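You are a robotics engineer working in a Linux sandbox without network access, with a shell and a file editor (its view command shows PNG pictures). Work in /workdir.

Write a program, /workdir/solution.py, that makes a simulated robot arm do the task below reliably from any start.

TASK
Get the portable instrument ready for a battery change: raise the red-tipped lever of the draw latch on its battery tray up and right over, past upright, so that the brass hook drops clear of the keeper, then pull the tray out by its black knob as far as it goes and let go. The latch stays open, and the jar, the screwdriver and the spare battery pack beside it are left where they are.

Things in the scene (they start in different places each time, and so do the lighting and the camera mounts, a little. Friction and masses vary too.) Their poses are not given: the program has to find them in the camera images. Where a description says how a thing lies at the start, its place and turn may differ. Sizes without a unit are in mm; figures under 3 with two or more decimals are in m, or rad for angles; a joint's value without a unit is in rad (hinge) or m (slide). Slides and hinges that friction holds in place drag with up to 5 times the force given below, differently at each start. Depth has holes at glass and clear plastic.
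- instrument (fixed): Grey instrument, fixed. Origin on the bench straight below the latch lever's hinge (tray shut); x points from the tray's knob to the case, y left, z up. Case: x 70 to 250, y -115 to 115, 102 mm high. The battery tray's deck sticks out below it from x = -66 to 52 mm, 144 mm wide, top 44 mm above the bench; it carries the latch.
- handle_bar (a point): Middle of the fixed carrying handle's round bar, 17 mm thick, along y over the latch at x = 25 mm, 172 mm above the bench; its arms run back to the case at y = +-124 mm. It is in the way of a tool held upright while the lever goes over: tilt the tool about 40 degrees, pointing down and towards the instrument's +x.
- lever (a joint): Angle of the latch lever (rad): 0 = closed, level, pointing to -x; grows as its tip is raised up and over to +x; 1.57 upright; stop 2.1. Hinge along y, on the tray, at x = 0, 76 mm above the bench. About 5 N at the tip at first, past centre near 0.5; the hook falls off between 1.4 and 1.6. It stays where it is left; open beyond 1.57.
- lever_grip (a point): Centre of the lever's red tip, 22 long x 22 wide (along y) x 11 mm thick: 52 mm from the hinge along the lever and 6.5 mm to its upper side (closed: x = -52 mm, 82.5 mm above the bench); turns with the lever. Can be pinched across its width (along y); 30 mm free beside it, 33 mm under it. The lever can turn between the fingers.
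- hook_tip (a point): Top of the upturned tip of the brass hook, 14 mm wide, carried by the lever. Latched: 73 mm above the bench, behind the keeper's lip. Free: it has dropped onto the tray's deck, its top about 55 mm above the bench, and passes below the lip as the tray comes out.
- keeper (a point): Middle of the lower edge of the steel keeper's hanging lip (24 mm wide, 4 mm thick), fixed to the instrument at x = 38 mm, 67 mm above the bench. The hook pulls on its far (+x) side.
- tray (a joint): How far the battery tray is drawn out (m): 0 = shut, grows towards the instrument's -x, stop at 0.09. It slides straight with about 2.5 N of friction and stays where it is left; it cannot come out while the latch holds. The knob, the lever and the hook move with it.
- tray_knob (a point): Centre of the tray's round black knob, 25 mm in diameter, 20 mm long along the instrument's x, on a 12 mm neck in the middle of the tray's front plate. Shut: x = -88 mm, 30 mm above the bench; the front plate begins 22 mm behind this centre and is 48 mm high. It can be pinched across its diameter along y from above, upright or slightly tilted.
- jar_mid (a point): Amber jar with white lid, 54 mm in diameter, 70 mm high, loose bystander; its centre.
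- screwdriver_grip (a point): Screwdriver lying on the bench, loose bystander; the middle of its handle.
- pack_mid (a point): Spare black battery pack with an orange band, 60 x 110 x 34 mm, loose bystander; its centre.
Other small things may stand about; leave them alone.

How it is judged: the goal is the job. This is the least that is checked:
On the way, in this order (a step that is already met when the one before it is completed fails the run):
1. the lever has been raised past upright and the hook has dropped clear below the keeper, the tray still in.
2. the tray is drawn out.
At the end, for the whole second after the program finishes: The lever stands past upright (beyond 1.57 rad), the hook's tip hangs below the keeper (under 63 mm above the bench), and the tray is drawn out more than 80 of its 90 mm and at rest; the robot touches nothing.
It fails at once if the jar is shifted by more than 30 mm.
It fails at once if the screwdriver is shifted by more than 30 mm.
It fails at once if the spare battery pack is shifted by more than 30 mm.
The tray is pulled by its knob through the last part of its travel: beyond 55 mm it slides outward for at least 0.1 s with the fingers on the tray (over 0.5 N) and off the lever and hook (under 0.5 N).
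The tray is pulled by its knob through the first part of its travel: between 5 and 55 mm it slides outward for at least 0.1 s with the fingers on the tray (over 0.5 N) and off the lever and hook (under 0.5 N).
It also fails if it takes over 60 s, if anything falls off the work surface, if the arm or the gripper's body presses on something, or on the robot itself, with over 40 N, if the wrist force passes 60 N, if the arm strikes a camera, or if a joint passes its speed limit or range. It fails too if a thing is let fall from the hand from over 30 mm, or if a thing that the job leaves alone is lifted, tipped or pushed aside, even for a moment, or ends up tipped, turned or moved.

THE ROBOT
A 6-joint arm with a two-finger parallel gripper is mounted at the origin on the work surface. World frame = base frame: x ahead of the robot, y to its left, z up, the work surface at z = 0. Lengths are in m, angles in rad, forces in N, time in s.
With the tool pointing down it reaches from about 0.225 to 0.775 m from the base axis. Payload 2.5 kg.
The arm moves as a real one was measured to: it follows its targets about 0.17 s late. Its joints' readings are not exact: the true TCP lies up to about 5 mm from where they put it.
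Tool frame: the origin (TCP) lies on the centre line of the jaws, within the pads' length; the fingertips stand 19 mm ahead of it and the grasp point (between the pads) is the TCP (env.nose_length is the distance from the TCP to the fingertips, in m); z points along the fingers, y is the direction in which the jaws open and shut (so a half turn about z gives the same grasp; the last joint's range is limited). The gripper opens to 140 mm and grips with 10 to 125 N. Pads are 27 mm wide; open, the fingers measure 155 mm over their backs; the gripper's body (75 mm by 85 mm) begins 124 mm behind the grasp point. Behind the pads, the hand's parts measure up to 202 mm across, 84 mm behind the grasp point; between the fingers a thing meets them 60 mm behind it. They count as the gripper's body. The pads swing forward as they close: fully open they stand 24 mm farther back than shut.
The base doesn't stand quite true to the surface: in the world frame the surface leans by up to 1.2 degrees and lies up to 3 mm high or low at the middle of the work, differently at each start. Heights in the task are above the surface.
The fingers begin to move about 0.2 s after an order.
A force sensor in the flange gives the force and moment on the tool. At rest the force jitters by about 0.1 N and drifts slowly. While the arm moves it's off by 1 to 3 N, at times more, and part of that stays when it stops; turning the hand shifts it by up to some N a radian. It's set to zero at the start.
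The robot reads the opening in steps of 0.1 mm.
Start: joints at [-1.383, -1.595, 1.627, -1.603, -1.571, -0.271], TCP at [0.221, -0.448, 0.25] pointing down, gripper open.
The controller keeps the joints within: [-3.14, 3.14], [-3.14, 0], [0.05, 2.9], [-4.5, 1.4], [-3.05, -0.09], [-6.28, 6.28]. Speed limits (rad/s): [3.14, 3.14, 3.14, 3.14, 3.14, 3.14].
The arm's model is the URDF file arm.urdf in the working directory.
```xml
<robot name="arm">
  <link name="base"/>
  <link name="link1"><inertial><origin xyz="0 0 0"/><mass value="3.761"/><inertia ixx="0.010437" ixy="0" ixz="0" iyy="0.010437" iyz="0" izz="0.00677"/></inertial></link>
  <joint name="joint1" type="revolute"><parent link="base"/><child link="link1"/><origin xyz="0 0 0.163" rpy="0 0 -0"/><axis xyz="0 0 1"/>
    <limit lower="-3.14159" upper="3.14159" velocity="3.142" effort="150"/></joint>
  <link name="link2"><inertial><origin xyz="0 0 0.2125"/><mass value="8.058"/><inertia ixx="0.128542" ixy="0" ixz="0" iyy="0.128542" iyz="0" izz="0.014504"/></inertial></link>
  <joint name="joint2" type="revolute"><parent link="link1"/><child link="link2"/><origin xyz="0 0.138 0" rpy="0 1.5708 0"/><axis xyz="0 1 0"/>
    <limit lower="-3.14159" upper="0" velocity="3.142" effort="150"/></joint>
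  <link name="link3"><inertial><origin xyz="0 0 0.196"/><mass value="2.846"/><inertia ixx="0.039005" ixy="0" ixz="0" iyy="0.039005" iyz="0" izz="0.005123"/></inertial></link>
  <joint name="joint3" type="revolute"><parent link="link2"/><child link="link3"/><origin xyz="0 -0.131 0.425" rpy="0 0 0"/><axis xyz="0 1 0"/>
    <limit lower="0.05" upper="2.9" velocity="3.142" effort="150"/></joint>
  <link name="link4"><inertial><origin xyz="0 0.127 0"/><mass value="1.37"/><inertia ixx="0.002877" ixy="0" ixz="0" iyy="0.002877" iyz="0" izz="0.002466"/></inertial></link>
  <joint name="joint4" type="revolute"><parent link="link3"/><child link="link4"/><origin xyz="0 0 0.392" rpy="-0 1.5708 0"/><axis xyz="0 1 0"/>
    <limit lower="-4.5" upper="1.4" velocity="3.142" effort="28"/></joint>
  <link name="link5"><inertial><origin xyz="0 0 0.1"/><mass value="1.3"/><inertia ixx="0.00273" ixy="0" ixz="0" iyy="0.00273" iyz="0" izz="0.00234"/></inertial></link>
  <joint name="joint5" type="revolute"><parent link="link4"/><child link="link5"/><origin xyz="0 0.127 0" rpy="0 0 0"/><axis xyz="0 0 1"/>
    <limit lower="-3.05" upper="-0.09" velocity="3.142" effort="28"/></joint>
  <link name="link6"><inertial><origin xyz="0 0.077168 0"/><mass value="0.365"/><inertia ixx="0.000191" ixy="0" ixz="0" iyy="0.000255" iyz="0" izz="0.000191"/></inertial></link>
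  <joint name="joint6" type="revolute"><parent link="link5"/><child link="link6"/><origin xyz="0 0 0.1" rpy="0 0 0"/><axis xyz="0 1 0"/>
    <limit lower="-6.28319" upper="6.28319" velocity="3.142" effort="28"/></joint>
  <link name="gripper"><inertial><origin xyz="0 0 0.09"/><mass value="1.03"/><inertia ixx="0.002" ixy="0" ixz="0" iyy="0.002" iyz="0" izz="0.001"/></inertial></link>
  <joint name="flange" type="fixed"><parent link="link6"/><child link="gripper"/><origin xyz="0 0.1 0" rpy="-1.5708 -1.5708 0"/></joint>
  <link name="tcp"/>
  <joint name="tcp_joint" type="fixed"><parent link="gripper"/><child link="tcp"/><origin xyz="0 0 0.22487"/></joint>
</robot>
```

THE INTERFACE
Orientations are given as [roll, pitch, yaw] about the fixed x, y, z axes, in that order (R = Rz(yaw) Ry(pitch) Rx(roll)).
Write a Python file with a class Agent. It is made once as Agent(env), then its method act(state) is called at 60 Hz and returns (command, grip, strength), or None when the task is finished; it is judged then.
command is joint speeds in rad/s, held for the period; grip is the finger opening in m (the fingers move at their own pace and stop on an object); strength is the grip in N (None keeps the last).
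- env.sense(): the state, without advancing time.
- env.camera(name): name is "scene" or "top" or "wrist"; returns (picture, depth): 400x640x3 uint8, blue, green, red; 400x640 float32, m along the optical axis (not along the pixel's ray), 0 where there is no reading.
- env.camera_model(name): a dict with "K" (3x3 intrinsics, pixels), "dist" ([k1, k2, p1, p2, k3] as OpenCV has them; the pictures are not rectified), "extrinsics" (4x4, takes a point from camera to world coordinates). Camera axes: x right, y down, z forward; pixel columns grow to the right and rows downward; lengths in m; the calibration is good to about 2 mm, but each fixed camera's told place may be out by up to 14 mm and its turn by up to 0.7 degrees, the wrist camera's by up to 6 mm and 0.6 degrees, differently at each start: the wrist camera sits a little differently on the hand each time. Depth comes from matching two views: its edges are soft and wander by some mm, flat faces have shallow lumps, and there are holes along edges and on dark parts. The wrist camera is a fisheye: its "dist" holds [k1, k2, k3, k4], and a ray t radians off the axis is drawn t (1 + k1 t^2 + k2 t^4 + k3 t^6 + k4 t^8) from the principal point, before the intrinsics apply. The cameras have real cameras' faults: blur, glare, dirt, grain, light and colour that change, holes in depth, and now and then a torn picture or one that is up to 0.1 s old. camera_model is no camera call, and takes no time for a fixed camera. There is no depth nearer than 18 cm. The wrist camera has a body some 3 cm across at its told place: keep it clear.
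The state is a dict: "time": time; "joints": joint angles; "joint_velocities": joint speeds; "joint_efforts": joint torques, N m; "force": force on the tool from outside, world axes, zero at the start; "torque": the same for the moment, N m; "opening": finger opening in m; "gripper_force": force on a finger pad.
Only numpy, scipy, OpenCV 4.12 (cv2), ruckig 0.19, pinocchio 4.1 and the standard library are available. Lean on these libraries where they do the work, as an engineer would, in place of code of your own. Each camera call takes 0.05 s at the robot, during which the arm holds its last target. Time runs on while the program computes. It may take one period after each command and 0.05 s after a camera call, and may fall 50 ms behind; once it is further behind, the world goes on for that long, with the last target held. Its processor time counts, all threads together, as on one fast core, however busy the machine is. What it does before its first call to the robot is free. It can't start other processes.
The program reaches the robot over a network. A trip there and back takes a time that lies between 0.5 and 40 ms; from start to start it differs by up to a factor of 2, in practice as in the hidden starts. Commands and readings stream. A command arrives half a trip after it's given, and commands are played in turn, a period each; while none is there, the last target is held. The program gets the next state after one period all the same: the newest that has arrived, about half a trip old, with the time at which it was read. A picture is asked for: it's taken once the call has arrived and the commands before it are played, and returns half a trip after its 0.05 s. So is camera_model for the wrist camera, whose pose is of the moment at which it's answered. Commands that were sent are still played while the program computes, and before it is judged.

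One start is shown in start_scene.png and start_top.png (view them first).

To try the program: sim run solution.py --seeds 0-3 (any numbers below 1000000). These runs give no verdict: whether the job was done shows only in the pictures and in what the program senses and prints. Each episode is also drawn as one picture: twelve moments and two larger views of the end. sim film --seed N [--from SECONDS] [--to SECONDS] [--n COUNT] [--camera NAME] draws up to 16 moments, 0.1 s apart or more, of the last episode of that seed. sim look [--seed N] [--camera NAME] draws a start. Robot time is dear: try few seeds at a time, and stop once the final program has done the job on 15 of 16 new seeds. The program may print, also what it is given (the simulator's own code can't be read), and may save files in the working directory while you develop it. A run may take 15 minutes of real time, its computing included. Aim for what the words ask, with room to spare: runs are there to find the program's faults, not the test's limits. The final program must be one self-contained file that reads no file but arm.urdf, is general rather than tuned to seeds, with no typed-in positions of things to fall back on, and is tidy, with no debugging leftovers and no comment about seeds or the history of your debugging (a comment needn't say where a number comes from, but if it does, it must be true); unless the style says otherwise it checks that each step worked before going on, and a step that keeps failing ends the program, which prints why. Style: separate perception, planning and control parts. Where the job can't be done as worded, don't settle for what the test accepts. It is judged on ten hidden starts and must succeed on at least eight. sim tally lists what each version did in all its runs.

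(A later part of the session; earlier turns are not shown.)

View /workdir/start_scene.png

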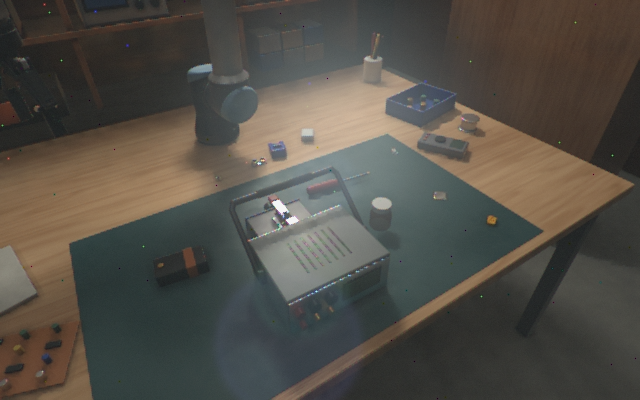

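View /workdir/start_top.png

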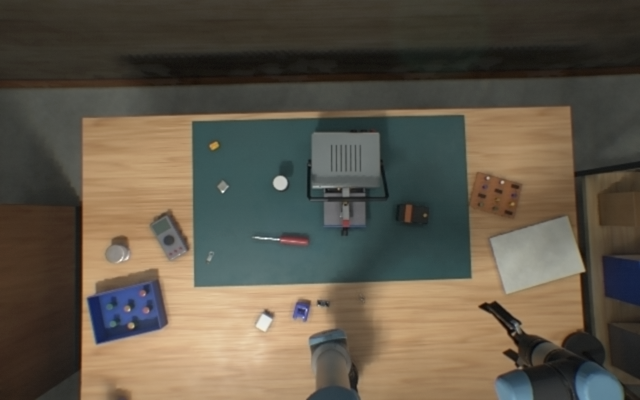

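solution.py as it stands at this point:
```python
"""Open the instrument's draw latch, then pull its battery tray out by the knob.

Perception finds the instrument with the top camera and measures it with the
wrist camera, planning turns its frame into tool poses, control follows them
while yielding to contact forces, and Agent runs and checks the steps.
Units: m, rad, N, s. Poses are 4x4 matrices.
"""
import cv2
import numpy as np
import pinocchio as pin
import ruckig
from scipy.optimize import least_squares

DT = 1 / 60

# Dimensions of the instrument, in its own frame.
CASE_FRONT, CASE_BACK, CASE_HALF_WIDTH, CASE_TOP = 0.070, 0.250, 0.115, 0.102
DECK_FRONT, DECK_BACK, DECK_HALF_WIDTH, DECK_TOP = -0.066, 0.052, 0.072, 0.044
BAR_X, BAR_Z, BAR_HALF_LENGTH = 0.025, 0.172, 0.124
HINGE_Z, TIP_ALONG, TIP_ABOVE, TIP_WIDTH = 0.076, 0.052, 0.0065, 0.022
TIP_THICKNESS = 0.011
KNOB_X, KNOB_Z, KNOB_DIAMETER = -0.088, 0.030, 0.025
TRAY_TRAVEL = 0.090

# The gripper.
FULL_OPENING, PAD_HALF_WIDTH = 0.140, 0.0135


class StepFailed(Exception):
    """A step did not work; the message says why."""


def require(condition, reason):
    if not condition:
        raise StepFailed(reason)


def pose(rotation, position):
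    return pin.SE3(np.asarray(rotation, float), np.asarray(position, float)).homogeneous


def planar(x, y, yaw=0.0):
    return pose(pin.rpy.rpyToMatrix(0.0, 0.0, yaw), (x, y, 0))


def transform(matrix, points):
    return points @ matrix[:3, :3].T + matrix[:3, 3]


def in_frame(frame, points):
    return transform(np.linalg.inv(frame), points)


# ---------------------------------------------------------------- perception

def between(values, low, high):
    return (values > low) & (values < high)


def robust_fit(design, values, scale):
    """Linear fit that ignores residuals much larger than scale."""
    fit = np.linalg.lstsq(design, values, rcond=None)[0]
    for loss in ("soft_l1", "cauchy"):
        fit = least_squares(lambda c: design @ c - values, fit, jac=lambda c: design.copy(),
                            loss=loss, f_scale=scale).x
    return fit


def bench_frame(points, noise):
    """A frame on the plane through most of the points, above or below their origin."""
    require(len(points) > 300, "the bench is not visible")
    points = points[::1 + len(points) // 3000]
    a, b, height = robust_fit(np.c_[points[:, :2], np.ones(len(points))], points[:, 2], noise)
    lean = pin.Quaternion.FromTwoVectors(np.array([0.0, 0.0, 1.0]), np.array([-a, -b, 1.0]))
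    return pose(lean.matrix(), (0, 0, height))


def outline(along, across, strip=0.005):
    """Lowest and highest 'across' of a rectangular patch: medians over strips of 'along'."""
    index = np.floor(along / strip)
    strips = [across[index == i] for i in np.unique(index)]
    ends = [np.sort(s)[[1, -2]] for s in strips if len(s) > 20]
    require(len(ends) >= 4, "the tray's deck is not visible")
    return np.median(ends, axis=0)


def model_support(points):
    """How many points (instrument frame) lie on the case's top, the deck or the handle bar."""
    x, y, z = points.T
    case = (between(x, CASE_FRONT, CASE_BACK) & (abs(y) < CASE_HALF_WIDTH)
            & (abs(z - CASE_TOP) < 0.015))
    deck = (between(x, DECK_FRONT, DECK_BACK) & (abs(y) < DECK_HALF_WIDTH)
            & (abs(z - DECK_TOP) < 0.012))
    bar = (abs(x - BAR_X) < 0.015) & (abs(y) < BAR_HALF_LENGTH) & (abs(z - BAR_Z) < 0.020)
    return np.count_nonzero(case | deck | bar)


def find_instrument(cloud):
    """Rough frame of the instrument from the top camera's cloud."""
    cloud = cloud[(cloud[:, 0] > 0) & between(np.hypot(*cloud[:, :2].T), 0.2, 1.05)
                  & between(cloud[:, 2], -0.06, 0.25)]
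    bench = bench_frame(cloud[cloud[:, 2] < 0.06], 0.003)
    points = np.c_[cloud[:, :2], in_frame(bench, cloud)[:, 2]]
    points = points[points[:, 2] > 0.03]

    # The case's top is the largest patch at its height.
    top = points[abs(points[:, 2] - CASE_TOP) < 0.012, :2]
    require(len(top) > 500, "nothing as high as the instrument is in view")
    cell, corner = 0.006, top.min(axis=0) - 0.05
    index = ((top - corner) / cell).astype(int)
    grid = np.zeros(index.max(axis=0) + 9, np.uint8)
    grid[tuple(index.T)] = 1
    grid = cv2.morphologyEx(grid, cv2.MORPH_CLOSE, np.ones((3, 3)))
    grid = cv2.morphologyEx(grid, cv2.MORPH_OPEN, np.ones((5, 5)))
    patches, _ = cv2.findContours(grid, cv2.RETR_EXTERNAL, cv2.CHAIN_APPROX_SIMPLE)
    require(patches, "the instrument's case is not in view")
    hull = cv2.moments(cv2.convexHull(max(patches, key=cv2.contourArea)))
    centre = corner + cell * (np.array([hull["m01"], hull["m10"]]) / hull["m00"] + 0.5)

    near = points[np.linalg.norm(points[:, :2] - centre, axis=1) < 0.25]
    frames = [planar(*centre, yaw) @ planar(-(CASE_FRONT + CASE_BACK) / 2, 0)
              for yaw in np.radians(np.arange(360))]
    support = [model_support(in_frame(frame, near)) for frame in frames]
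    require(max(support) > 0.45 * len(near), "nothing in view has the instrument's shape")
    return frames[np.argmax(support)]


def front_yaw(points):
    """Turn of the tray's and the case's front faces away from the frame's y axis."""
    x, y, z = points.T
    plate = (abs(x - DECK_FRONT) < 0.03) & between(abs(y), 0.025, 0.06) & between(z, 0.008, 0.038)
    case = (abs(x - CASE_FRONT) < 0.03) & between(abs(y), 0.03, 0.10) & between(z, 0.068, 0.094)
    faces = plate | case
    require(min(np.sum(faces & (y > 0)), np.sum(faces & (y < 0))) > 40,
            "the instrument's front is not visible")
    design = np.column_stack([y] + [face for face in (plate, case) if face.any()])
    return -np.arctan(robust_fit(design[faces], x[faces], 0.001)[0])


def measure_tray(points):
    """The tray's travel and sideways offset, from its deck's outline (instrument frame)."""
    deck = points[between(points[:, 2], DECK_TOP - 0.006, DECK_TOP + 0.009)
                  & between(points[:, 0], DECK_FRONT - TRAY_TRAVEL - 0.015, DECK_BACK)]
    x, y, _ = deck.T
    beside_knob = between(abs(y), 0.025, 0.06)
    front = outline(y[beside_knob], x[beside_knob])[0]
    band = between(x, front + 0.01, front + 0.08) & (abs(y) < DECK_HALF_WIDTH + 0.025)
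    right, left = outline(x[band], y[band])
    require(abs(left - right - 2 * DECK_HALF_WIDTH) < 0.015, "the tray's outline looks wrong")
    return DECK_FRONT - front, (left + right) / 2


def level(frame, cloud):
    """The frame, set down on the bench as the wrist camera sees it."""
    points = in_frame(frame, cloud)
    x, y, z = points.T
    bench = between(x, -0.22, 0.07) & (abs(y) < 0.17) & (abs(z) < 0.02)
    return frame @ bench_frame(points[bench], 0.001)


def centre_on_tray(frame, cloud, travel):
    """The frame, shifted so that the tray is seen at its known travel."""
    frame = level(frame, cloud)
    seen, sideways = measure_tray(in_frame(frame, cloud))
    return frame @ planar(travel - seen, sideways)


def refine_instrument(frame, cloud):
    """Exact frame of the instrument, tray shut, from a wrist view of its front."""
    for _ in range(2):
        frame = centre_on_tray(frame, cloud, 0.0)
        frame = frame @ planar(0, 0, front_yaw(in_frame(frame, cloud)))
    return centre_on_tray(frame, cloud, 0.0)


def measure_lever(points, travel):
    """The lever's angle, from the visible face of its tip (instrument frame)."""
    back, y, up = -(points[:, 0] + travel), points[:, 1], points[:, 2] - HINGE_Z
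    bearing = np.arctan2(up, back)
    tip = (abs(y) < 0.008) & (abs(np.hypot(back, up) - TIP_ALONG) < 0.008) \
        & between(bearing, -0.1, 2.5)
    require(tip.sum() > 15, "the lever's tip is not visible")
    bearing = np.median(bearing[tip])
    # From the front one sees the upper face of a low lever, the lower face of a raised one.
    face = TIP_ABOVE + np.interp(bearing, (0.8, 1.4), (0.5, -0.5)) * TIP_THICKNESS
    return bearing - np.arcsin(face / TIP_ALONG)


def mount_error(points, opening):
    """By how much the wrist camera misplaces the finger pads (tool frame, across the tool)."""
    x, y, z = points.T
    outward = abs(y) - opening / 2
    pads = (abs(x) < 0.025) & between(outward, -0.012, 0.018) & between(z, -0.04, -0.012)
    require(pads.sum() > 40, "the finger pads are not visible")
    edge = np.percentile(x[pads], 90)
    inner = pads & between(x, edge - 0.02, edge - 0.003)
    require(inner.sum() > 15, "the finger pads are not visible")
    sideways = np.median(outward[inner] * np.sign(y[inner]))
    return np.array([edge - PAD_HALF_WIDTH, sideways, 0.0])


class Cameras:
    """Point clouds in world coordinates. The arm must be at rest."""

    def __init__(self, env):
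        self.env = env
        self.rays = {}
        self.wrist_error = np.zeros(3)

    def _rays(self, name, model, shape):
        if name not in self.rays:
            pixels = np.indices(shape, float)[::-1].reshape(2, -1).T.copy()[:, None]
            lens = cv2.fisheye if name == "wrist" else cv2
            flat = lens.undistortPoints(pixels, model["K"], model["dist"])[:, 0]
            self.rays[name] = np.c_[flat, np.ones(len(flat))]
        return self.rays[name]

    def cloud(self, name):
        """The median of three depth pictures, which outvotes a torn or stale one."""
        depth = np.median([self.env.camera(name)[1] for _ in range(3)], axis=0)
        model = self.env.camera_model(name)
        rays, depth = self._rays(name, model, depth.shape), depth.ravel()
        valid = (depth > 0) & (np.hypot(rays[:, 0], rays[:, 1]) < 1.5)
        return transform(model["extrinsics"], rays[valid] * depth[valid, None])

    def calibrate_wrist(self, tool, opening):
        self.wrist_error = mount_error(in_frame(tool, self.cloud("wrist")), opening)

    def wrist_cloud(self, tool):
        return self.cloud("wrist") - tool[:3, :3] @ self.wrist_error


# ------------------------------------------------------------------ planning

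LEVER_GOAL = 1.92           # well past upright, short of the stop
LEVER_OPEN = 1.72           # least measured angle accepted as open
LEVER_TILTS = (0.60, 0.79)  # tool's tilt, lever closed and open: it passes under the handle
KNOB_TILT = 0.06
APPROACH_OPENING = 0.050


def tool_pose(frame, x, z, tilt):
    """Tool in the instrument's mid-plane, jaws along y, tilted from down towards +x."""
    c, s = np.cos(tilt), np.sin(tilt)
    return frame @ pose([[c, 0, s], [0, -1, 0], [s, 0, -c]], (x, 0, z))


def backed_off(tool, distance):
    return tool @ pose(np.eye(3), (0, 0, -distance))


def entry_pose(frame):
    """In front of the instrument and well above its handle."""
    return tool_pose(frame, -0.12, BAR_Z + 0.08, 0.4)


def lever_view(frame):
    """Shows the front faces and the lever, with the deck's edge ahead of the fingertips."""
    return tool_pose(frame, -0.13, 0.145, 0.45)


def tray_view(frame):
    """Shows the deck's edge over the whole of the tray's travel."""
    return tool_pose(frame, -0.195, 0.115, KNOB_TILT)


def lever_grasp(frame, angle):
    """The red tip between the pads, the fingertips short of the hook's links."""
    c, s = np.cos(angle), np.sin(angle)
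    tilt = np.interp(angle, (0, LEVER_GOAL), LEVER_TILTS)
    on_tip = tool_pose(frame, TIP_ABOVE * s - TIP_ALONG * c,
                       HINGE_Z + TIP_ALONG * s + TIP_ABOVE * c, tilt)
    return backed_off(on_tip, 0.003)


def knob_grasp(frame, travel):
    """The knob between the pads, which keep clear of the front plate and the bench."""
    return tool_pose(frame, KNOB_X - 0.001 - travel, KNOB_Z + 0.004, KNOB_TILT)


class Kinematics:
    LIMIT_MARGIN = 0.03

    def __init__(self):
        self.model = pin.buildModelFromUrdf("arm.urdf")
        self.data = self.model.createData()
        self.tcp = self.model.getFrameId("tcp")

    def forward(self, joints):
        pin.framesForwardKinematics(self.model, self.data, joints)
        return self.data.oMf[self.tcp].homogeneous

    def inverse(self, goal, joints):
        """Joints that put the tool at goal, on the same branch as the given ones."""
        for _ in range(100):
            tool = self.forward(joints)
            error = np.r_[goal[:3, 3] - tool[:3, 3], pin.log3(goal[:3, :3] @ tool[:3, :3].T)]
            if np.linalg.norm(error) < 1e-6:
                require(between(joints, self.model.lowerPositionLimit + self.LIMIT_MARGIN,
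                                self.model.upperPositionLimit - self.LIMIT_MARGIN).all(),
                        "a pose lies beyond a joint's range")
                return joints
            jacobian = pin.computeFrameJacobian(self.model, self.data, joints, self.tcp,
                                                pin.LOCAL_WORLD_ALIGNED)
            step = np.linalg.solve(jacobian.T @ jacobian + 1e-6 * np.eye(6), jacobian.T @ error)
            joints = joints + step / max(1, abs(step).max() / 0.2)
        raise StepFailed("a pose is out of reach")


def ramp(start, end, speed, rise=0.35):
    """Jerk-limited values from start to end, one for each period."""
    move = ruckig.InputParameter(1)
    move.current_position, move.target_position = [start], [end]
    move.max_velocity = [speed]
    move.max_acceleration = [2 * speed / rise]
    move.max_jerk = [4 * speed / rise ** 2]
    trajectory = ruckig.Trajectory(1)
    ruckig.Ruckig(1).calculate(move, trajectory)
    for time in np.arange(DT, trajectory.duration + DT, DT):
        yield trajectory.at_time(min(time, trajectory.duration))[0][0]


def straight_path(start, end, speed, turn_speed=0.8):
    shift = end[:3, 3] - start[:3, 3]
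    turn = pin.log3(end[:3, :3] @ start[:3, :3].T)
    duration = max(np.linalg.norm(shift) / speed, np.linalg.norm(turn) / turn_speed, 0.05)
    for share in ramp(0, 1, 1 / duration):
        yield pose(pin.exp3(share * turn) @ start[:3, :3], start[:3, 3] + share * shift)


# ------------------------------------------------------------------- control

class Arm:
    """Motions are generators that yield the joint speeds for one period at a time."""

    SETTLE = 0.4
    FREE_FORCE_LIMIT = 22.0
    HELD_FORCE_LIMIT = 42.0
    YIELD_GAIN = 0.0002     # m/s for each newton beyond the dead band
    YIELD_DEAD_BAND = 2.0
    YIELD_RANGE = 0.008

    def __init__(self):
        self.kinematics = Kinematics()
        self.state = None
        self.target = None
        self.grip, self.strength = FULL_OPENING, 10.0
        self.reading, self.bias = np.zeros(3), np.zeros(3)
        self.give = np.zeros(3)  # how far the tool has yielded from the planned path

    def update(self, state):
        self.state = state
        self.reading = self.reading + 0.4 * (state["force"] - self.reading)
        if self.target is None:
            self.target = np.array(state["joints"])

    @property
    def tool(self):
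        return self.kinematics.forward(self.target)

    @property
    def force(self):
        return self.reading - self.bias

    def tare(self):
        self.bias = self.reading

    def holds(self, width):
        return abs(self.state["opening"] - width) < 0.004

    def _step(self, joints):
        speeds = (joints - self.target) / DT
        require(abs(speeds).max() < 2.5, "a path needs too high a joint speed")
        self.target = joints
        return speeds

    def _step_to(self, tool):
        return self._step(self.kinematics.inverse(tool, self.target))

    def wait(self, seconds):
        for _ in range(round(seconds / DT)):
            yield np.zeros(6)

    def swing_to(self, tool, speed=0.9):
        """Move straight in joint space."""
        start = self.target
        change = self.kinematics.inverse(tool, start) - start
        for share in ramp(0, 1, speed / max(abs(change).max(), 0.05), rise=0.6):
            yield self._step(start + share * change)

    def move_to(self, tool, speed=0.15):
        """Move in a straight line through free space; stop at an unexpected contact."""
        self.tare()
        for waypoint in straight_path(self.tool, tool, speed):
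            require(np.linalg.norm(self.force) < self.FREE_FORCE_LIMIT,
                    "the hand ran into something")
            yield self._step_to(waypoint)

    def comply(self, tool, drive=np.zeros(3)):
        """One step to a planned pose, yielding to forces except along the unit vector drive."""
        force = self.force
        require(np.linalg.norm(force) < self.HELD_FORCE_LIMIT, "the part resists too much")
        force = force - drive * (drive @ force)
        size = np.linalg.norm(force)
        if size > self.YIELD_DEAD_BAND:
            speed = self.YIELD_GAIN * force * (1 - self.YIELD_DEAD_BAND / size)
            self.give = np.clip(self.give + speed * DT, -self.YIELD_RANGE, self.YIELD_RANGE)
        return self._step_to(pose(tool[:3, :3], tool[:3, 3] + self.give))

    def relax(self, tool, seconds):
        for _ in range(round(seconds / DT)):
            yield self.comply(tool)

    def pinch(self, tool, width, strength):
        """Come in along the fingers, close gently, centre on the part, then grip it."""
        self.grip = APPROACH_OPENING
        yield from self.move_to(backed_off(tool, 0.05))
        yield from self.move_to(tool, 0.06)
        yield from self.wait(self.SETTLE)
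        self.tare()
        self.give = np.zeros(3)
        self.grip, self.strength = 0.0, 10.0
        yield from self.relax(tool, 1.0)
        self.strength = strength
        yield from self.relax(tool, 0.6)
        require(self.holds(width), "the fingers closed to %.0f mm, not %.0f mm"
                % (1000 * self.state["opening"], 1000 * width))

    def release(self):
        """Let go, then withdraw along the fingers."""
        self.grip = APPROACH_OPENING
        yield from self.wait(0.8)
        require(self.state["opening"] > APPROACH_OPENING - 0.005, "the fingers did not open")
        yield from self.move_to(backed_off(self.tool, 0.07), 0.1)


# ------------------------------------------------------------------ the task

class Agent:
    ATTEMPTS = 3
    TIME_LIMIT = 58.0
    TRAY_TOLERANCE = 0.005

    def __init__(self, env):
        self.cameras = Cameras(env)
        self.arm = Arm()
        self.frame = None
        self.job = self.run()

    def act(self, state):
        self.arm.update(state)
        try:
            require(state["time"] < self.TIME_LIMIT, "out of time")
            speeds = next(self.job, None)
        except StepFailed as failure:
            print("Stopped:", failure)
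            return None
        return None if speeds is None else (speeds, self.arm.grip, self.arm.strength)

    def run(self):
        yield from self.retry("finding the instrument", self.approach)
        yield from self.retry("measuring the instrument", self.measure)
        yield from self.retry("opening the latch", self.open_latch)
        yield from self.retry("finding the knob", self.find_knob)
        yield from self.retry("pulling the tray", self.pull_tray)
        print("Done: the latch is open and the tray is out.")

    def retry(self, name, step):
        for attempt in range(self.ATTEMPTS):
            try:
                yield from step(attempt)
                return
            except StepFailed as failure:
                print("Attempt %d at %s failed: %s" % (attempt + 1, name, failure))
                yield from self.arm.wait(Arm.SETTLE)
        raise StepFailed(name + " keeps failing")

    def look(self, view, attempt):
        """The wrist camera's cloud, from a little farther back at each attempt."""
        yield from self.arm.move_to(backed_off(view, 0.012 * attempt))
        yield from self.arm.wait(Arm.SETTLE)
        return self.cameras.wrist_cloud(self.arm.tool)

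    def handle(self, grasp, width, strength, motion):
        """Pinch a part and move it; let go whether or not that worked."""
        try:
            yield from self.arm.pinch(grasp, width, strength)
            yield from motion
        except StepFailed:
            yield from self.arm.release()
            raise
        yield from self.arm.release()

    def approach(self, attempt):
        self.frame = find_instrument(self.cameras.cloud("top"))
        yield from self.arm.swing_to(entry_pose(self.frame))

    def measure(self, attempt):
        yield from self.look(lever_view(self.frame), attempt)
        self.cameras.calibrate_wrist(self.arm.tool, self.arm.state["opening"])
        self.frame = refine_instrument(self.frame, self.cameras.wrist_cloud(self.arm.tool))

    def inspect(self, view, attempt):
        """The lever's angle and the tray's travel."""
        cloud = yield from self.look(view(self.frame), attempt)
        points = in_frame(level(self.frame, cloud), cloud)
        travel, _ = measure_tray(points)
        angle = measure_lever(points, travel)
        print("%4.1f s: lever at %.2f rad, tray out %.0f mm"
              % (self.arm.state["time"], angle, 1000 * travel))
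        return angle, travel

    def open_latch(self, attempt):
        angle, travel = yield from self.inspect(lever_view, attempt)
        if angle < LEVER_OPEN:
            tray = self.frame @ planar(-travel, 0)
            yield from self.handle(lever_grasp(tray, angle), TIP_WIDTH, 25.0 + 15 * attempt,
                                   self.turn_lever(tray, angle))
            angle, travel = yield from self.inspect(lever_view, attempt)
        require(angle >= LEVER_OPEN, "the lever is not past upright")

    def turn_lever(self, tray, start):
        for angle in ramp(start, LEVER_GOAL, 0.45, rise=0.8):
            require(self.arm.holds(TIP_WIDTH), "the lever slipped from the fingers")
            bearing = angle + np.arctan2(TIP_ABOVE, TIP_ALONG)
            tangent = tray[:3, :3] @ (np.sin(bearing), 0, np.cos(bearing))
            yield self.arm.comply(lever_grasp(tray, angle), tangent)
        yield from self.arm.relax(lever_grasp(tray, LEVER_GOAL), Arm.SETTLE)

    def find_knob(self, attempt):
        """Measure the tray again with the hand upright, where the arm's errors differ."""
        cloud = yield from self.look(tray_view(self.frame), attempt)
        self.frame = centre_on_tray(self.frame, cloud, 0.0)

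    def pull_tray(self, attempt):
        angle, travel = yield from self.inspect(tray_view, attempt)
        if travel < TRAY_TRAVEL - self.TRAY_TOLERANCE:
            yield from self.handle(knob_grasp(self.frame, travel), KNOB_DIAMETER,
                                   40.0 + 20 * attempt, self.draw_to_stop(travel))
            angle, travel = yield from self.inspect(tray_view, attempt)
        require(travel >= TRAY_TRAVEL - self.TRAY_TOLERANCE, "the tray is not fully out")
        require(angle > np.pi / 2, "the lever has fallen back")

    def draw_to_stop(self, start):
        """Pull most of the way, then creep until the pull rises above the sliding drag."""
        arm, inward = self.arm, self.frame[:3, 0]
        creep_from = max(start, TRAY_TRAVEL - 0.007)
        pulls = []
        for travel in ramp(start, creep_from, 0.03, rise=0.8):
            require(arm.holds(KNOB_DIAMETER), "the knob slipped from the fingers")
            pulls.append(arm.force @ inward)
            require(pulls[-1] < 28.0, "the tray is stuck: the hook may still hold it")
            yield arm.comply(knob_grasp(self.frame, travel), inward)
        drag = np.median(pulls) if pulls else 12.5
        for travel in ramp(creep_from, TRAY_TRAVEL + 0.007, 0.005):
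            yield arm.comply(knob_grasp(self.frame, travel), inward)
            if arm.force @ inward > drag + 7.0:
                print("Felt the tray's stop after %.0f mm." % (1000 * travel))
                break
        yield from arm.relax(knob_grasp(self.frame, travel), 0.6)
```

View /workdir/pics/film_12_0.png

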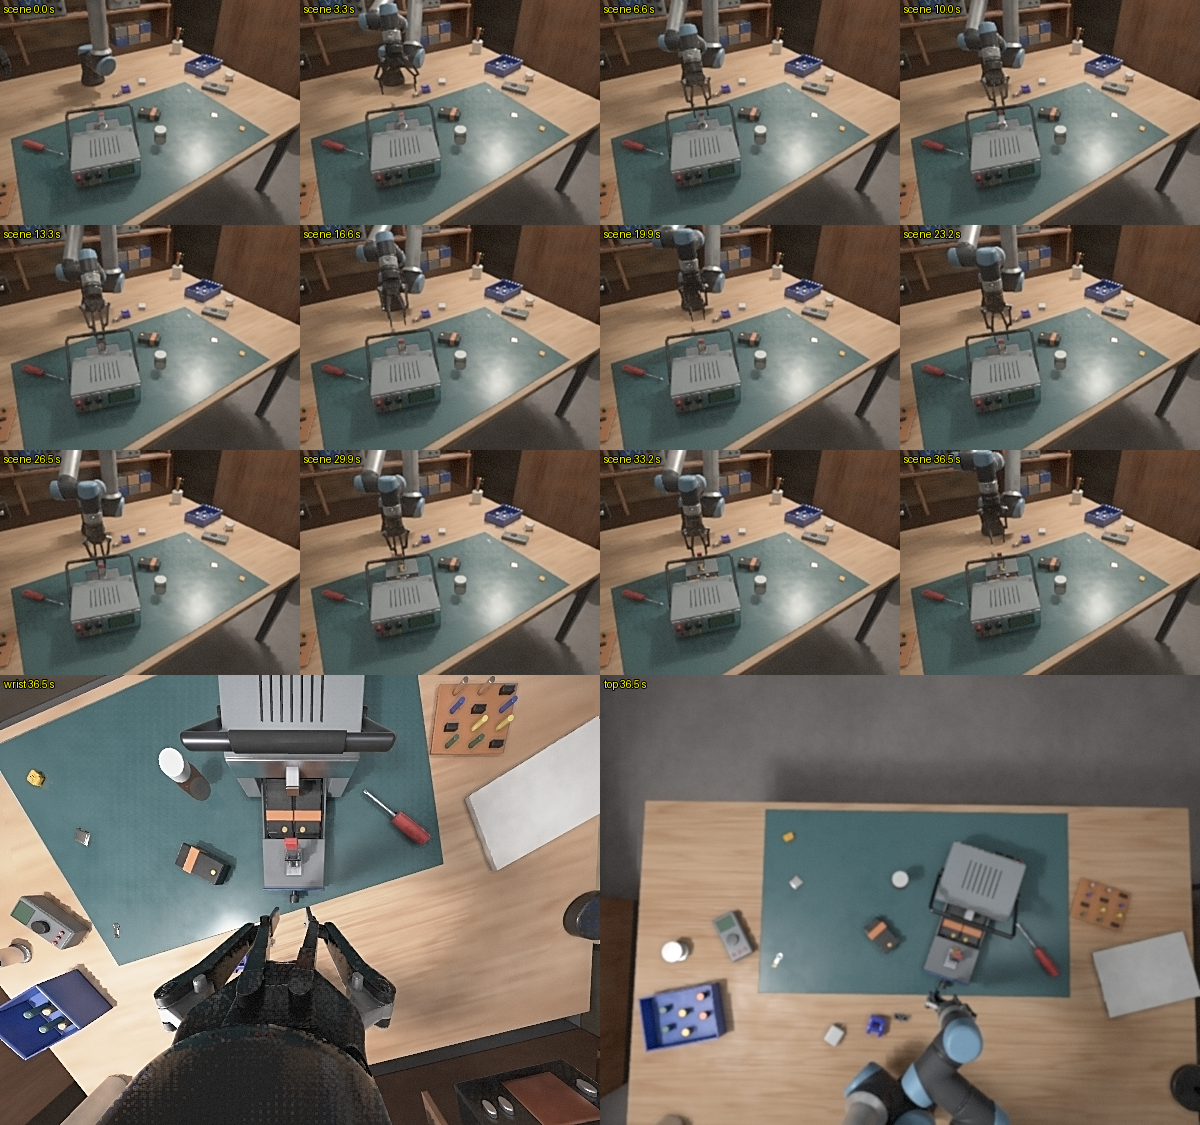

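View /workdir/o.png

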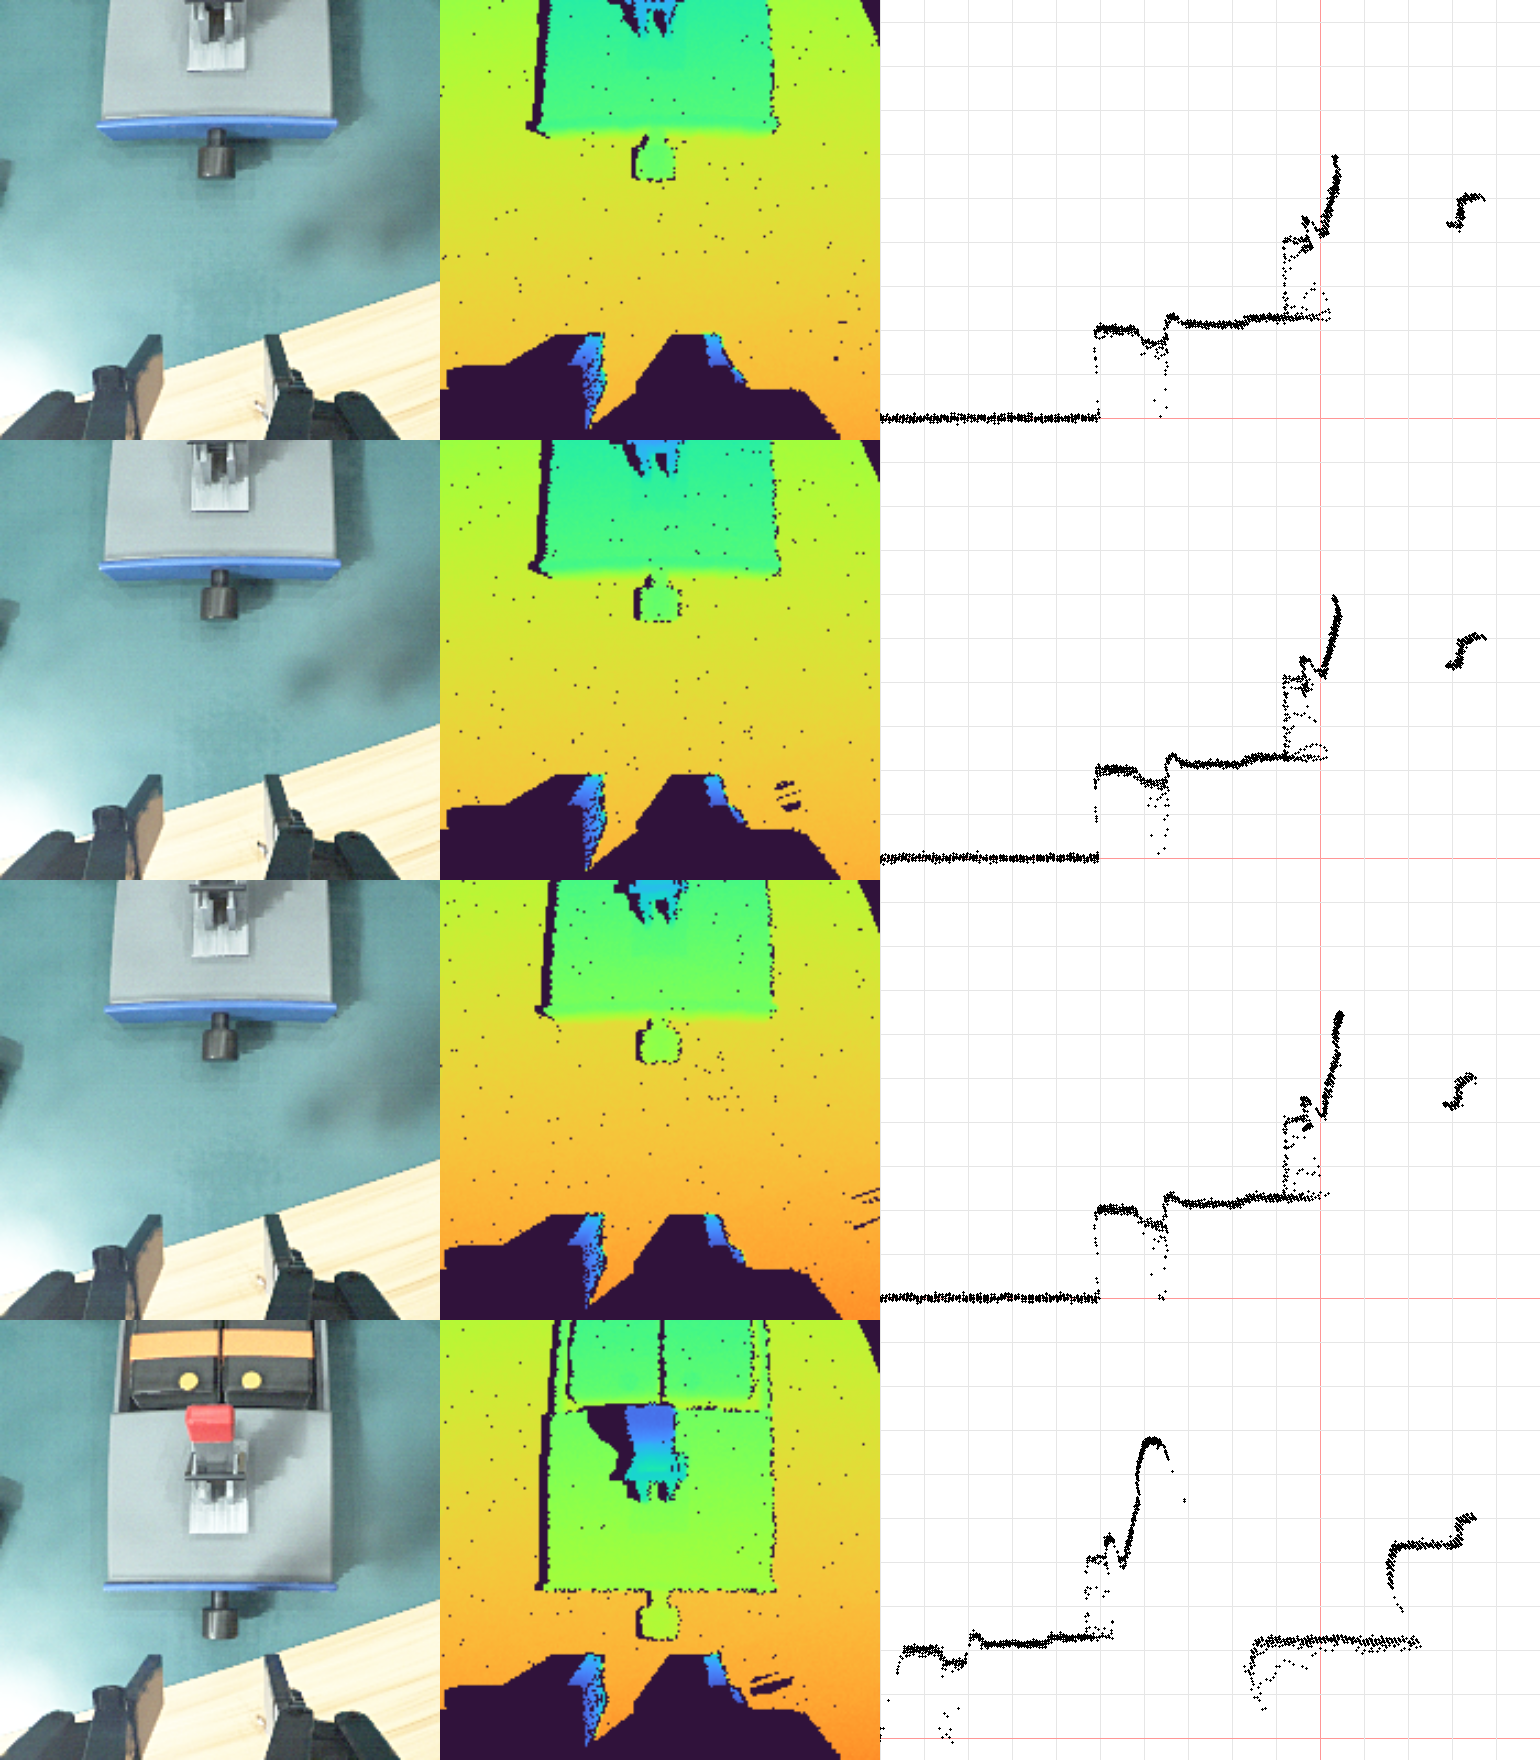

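```bash
cd /workdir; python3 - <<'E'
s=open('solution.py').read()
def r(a,b):
    global s
    assert s.count(a)==1,a
    s=s.replace(a,b)
r('''Shows the deck's edge over the whole of the tray's travel.''','''Shows the deck's edge over the whole travel, and the raised lever within depth range.''')
r("-0.195, 0.115","-0.205, 0.150")
r("LEVER_GOAL = 1.92","LEVER_GOAL = 1.97")
r("LEVER_OPEN = 1.72","LEVER_OPEN = 1.70")
r('''        return abs(self.state["opening"] - width) < 0.004''','''        """The pads give by some millimetres under a firm grip."""
        return width - 0.008 < self.state["opening"] < width + 0.004''')
r("25.0 + 15 * attempt","22.0 + 12 * attempt")
r("40.0 + 20 * attempt","32.0 + 12 * attempt")
r("TRAY_TRAVEL - 0.007)","TRAY_TRAVEL - 0.004)")
r("TRAY_TRAVEL + 0.007, 0.005)","TRAY_TRAVEL + 0.007, 0.0035)")
r("drag + 7.0","drag + 5.0")
r('''print("Felt the tray's stop after %.0f mm." % (1000 * travel))''','''print("The tray has met its stop.")''')
r('''        self.frame = None
''','''        self.frame = None
        self.travel = 0.0
''')
r('''"the lever is not past upright")
''','''"the lever is not past upright")
        self.travel = travel
''')
r("self.frame = centre_on_tray(self.frame, cloud, 0.0)","self.frame = centre_on_tray(self.frame, cloud, self.travel)")
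r('''    return np.array([edge - PAD_HALF_WIDTH, sideways, 0.0])''','''    error = np.array([edge - PAD_HALF_WIDTH, sideways, 0.0])
    require(np.linalg.norm(error) < 0.012, "the finger pads are not seen where they should be")
    return error''')
open('solution.py','w').write(s)
E
sim run solution.py --seeds 2-7
```

```text
seed 2: ran (35.55 s, 0.08 s of it while the program computed)
  peaks (forces smoothed over 0.04 s; joint_speed as a share of its limit): {'wrist_N': 19.44, 'joint_speed': 0.29}
  printed:
     4.5 s: lever at -0.02 rad, tray out 1 mm
    17.6 s: lever at 1.87 rad, tray out 0 mm
    20.0 s: lever at 1.85 rad, tray out 1 mm
    The tray has met its stop.
    34.1 s: lever at 1.84 rad, tray out 90 mm
    Done: the latch is open and the tray is out.
seed 3: ran (35.18 s, 0.07 s of it while the program computed)
  peaks (forces smoothed over 0.04 s; joint_speed as a share of its limit): {'wrist_N': 16.68, 'joint_speed': 0.29}
  printed:
     4.6 s: lever at -0.02 rad, tray out 0 mm
    17.6 s: lever at 1.86 rad, tray out 0 mm
    20.0 s: lever at 1.86 rad, tray out -0 mm
    The tray has met its stop.
    33.7 s: lever at 1.82 rad, tray out 88 mm
    Done: the latch is open and the tray is out.
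seed 4: ran (35.94 s, 0.07 s of it while the program computed)
  peaks (forces smoothed over 0.04 s; joint_speed as a share of its limit): {'wrist_N': 20.88, 'joint_speed': 0.35}
  printed:
     5.1 s: lever at -0.02 rad, tray out 0 mm
    18.1 s: lever at 1.85 rad, tray out 0 mm
    20.6 s: lever at 1.86 rad, tray out 0 mm
    The tray has met its stop.
    34.5 s: lever at 1.82 rad, tray out 89 mm
    Done: the latch is open and the tray is out.
seed 5: ran (35.59 s, 0.08 s of it while the program computed)
  peaks (forces smoothed over 0.04 s; joint_speed as a share of its limit): {'wrist_N': 17.92, 'joint_speed': 0.32}
  printed:
     4.8 s: lever at -0.02 rad, tray out -0 mm
    17.9 s: lever at 1.87 rad, tray out -0 mm
    20.2 s: lever at 1.87 rad, tray out 0 mm
    The tray has met its stop.
    34.1 s: lever at 1.86 rad, tray out 89 mm
    Done: the latch is open and the tray is out.
seed 6: ran (35.74 s, 0.07 s of it while the program computed)
  peaks (forces smoothed over 0.04 s; joint_speed as a share of its limit): {'wrist_N': 21.96, 'joint_speed': 0.36}
  printed:
     4.9 s: lever at -0.02 rad, tray out -0 mm
    17.9 s: lever at 1.86 rad, tray out -0 mm
    20.3 s: lever at 1.87 rad, tray out -0 mm
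    The tray has met its stop.
    34.3 s: lever at 1.83 rad, tray out 88 mm
    Done: the latch is open and the tray is out.
seed 7: ran (36.58 s, 0.08 s of it while the program computed)
  peaks (forces smoothed over 0.04 s; joint_speed as a share of its limit): {'wrist_N': 23.59, 'joint_speed': 0.29}
  printed:
     5.6 s: lever at -0.03 rad, tray out -0 mm
    18.7 s: lever at 1.87 rad, tray out -0 mm
    21.1 s: lever at 1.86 rad, tray out -0 mm
    The tray has met its stop.
    35.1 s: lever at 1.84 rad, tray out 88 mm
    Done: the latch is open and the tray is out.
seed 2 drawn, picture: /workdir/pics/film_18_2.png
seed 3 drawn, picture: /workdir/pics/film_18_3.png
seed 4 drawn, picture: /workdir/pics/film_18_4.png
seed 5 drawn, picture: /workdir/pics/film_18_5.png
seed 6 drawn, picture: /workdir/pics/film_18_6.png
seed 7 drawn, picture: /workdir/pics/film_18_7.png
6 run
```

```bash
cd /workdir; sim film --seed 7 --from 9 --to 36.5 --n 4 --camera scene; sim tally; cat > t3.py <<'E'
from solution import *
k=Kinematics();q0=np.array([-1.383,-1.595,1.627,-1.603,-1.571,-0.271])
for r in (.48,.52,.56,.70):
  mx=0;bad=0;lo=1
  for b in (-.35,0,.35):
    for d in (-.7,-.35,0,.35,.7):
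      F=planar(r*np.cos(b),r*np.sin(b),b+d);q=q0
      try:
        q1=k.inverse(entry_pose(F),q0);lo=min(lo,min(k.forward(q0+(q1-q0)*u)[2,3] for u in np.linspace(0,1,20)))
        for T in (entry_pose(F),lever_view(F),backed_off(lever_grasp(F,0),.05),lever_grasp(F,0),lever_grasp(F,1.97),backed_off(lever_grasp(F,1.97),.07),tray_view(F),knob_grasp(F,0),knob_grasp(F,.097)):
          q=k.inverse(T,q);mx=max(mx,q[2])
      except StepFailed as e: bad+=1
  print(r,'max elbow',round(mx,2),'bad',bad,'lowest swing z',round(lo,3))
E
python3 t3.py; cp $(ls -t pics/* | head -1) o.png
```

View /workdir/o.png

```text
picture: /workdir/pics/part_0_7.png
version 1, probe.py: 6 runs, on seeds 0-5; peak wrist force 0 N, highest fall 0 mm, largest shift of a thing to be left alone 0 mm
version 2, probe.py: 4 runs, on seeds 0-3; peak wrist force 1 N, highest fall 0 mm, largest shift of a thing to be left alone 0 mm
version 3, dbg.py: 2 runs, on seeds 0-1; peak wrist force 30 N, highest fall 0 mm, largest shift of a thing to be left alone 0 mm
version 4, solution.py as it stands: 6 runs, on seeds 2-7; peak wrist force 24 N, highest fall 0 mm, largest shift of a thing to be left alone 0 mm
0.48 max elbow 2.7 bad 0 lowest swing z 0.25
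0.52 max elbow 2.62 bad 0 lowest swing z 0.25
0.56 max elbow 2.52 bad 0 lowest swing z 0.248
0.7 max elbow 2.19 bad 0 lowest swing z 0.245
```

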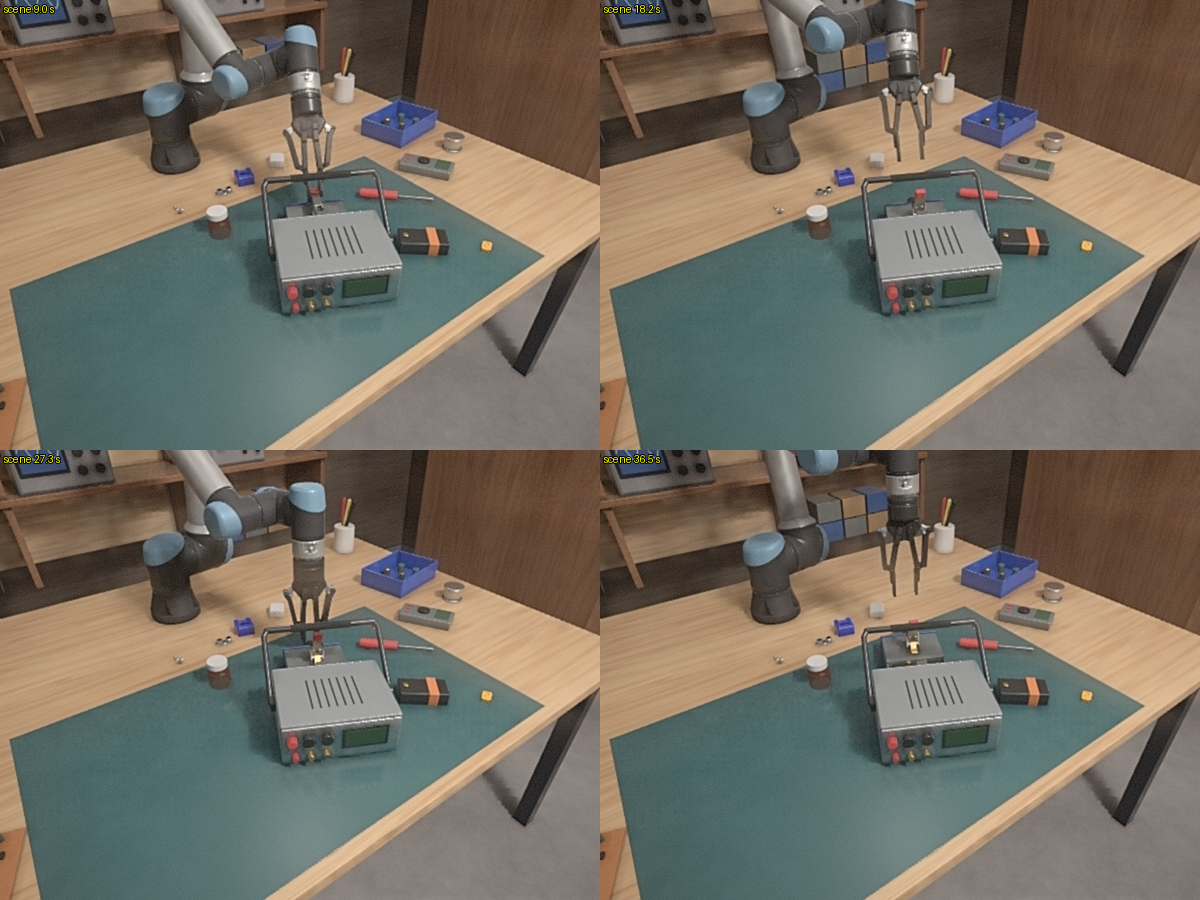

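```bash
cd /workdir; sim run solution.py --seeds 100-107 > a.log; grep -v drawn a.log | sed 's/(forces.*limit)//'; if [ $(grep -c Done: a.log) = 8 ]; then sim run solution.py --seeds 108-115 > b.log; grep -v drawn b.log| sed 's/(forces.*limit)//'; fi; sim tally
```

```text
seed 100: ran (35.88 s, 0.07 s of it while the program computed)
  peaks : {'wrist_N': 21.27, 'joint_speed': 0.34}
  printed:
     5.0 s: lever at -0.02 rad, tray out -1 mm
    18.1 s: lever at 1.86 rad, tray out -0 mm
    20.5 s: lever at 1.85 rad, tray out -1 mm
    The tray has met its stop.
    34.4 s: lever at 1.85 rad, tray out 89 mm
    Done: the latch is open and the tray is out.
seed 101: ran (35.8 s, 0.1 s of it while the program computed)
  peaks : {'wrist_N': 19.31, 'joint_speed': 0.36}
  printed:
     5.0 s: lever at -0.03 rad, tray out -0 mm
    18.0 s: lever at 1.86 rad, tray out 0 mm
    20.4 s: lever at 1.86 rad, tray out 0 mm
    The tray has met its stop.
    34.3 s: lever at 1.83 rad, tray out 89 mm
    Done: the latch is open and the tray is out.
seed 102: ran (36.2 s, 0.11 s of it while the program computed)
  peaks : {'wrist_N': 22.29, 'joint_speed': 0.32}
  printed:
     5.5 s: lever at -0.02 rad, tray out 0 mm
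    18.5 s: lever at 1.89 rad, tray out 0 mm
    20.9 s: lever at 1.88 rad, tray out 0 mm
    The tray has met its stop.
    34.7 s: lever at 1.86 rad, tray out 89 mm
    Done: the latch is open and the tray is out.
seed 103: ran (35.73 s, 0.07 s of it while the program computed)
  peaks : {'wrist_N': 19.62, 'joint_speed': 0.28}
  printed:
     4.6 s: lever at -0.02 rad, tray out 0 mm
    17.7 s: lever at 1.88 rad, tray out 1 mm
    20.1 s: lever at 1.87 rad, tray out 1 mm
    The tray has met its stop.
    34.2 s: lever at 1.85 rad, tray out 90 mm
    Done: the latch is open and the tray is out.
seed 104: ran (35.93 s, 0.1 s of it while the program computed)
  peaks : {'wrist_N': 19.81, 'joint_speed': 0.35}
  printed:
     5.1 s: lever at -0.03 rad, tray out -0 mm
    18.1 s: lever at 1.86 rad, tray out 0 mm
    20.5 s: lever at 1.86 rad, tray out -0 mm
    The tray has met its stop.
    34.5 s: lever at 1.84 rad, tray out 89 mm
    Done: the latch is open and the tray is out.
seed 105: ran (36.38 s, 0.07 s of it while the program computed)
  peaks : {'wrist_N': 22.55, 'joint_speed': 0.34}
  printed:
     5.5 s: lever at -0.02 rad, tray out 1 mm
    18.6 s: lever at 1.85 rad, tray out 1 mm
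    21.0 s: lever at 1.84 rad, tray out 1 mm
    The tray has met its stop.
    34.9 s: lever at 1.83 rad, tray out 90 mm
    Done: the latch is open and the tray is out.
seed 106: ran (35.42 s, 0.13 s of it while the program computed)
  peaks : {'wrist_N': 22.37, 'joint_speed': 0.29}
  printed:
     4.4 s: lever at -0.02 rad, tray out 0 mm
    17.5 s: lever at 1.86 rad, tray out 0 mm
    19.9 s: lever at 1.86 rad, tray out 0 mm
    The tray has met its stop.
    33.9 s: lever at 1.85 rad, tray out 89 mm
    Done: the latch is open and the tray is out.
seed 107: ran (35.68 s, 0.09 s of it while the program computed)
  peaks : {'wrist_N': 20.11, 'joint_speed': 0.29}
  printed:
     4.9 s: lever at -0.02 rad, tray out -0 mm
    18.0 s: lever at 1.86 rad, tray out -0 mm
    20.4 s: lever at 1.86 rad, tray out -0 mm
    The tray has met its stop.
    34.2 s: lever at 1.85 rad, tray out 90 mm
    Done: the latch is open and the tray is out.
8 run
seed 108: ran (35.33 s, 0.11 s of it while the program computed)
  peaks : {'wrist_N': 16.78, 'joint_speed': 0.29}
  printed:
     4.6 s: lever at -0.02 rad, tray out -0 mm
    17.6 s: lever at 1.85 rad, tray out 0 mm
    20.0 s: lever at 1.85 rad, tray out 0 mm
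    The tray has met its stop.
    33.8 s: lever at 1.83 rad, tray out 89 mm
    Done: the latch is open and the tray is out.
seed 109: ran (35.48 s, 0.07 s of it while the program computed)
  peaks : {'wrist_N': 16.63, 'joint_speed': 0.35}
  printed:
     4.9 s: lever at -0.03 rad, tray out -0 mm
    18.0 s: lever at 1.87 rad, tray out -0 mm
    20.4 s: lever at 1.88 rad, tray out -0 mm
    The tray has met its stop.
    34.0 s: lever at 1.85 rad, tray out 88 mm
    Done: the latch is open and the tray is out.
seed 110: ran (35.85 s, 0.12 s of it while the program computed)
  peaks : {'wrist_N': 18.21, 'joint_speed': 0.33}
  printed:
     5.2 s: lever at -0.02 rad, tray out -0 mm
    18.2 s: lever at 1.86 rad, tray out 0 mm
    20.6 s: lever at 1.86 rad, tray out 0 mm
    The tray has met its stop.
    34.4 s: lever at 1.84 rad, tray out 89 mm
    Done: the latch is open and the tray is out.
seed 111: ran (35.96 s, 0.11 s of it while the program computed)
  peaks : {'wrist_N': 20.42, 'joint_speed': 0.28}
  printed:
     4.8 s: lever at -0.03 rad, tray out -0 mm
    17.9 s: lever at 1.86 rad, tray out -0 mm
    20.3 s: lever at 1.88 rad, tray out -0 mm
    The tray has met its stop.
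    34.5 s: lever at 1.84 rad, tray out 89 mm
    Done: the latch is open and the tray is out.
seed 112: ran (35.91 s, 0.08 s of it while the program computed)
  peaks : {'wrist_N': 19.3, 'joint_speed': 0.35}
  printed:
     5.1 s: lever at -0.02 rad, tray out 0 mm
    18.1 s: lever at 1.86 rad, tray out 1 mm
    20.5 s: lever at 1.86 rad, tray out 1 mm
    The tray has met its stop.
    34.4 s: lever at 1.84 rad, tray out 90 mm
    Done: the latch is open and the tray is out.
seed 113: ran (35.65 s, 0.07 s of it while the program computed)
  peaks : {'wrist_N': 19.35, 'joint_speed': 0.29}
  printed:
     4.7 s: lever at -0.03 rad, tray out 0 mm
    17.8 s: lever at 1.86 rad, tray out 1 mm
    20.2 s: lever at 1.85 rad, tray out 0 mm
    The tray has met its stop.
    34.1 s: lever at 1.84 rad, tray out 89 mm
    Done: the latch is open and the tray is out.
seed 114: ran (35.26 s, 0.09 s of it while the program computed)
  peaks : {'wrist_N': 19.44, 'joint_speed': 0.27}
  printed:
     4.4 s: lever at -0.02 rad, tray out -0 mm
    17.5 s: lever at 1.88 rad, tray out 0 mm
    19.9 s: lever at 1.88 rad, tray out -0 mm
    The tray has met its stop.
    33.8 s: lever at 1.87 rad, tray out 89 mm
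    Done: the latch is open and the tray is out.
seed 115: ran (35.87 s, 0.14 s of it while the program computed)
  peaks : {'wrist_N': 18.28, 'joint_speed': 0.28}
  printed:
     4.8 s: lever at -0.03 rad, tray out 0 mm
    17.9 s: lever at 1.84 rad, tray out 0 mm
    20.2 s: lever at 1.85 rad, tray out 1 mm
    The tray has met its stop.
    34.4 s: lever at 1.83 rad, tray out 90 mm
    Done: the latch is open and the tray is out.
8 run
version 1, probe.py: 6 runs, on seeds 0-5; peak wrist force 0 N, highest fall 0 mm, largest shift of a thing to be left alone 0 mm
version 2, probe.py: 4 runs, on seeds 0-3; peak wrist force 1 N, highest fall 0 mm, largest shift of a thing to be left alone 0 mm
version 3, dbg.py: 2 runs, on seeds 0-1; peak wrist force 30 N, highest fall 0 mm, largest shift of a thing to be left alone 0 mm
version 4, solution.py as it stands: 22 runs, on seeds 2-7,100-115; peak wrist force 24 N, highest fall 0 mm, largest shift of a thing to be left alone 0 mm
```

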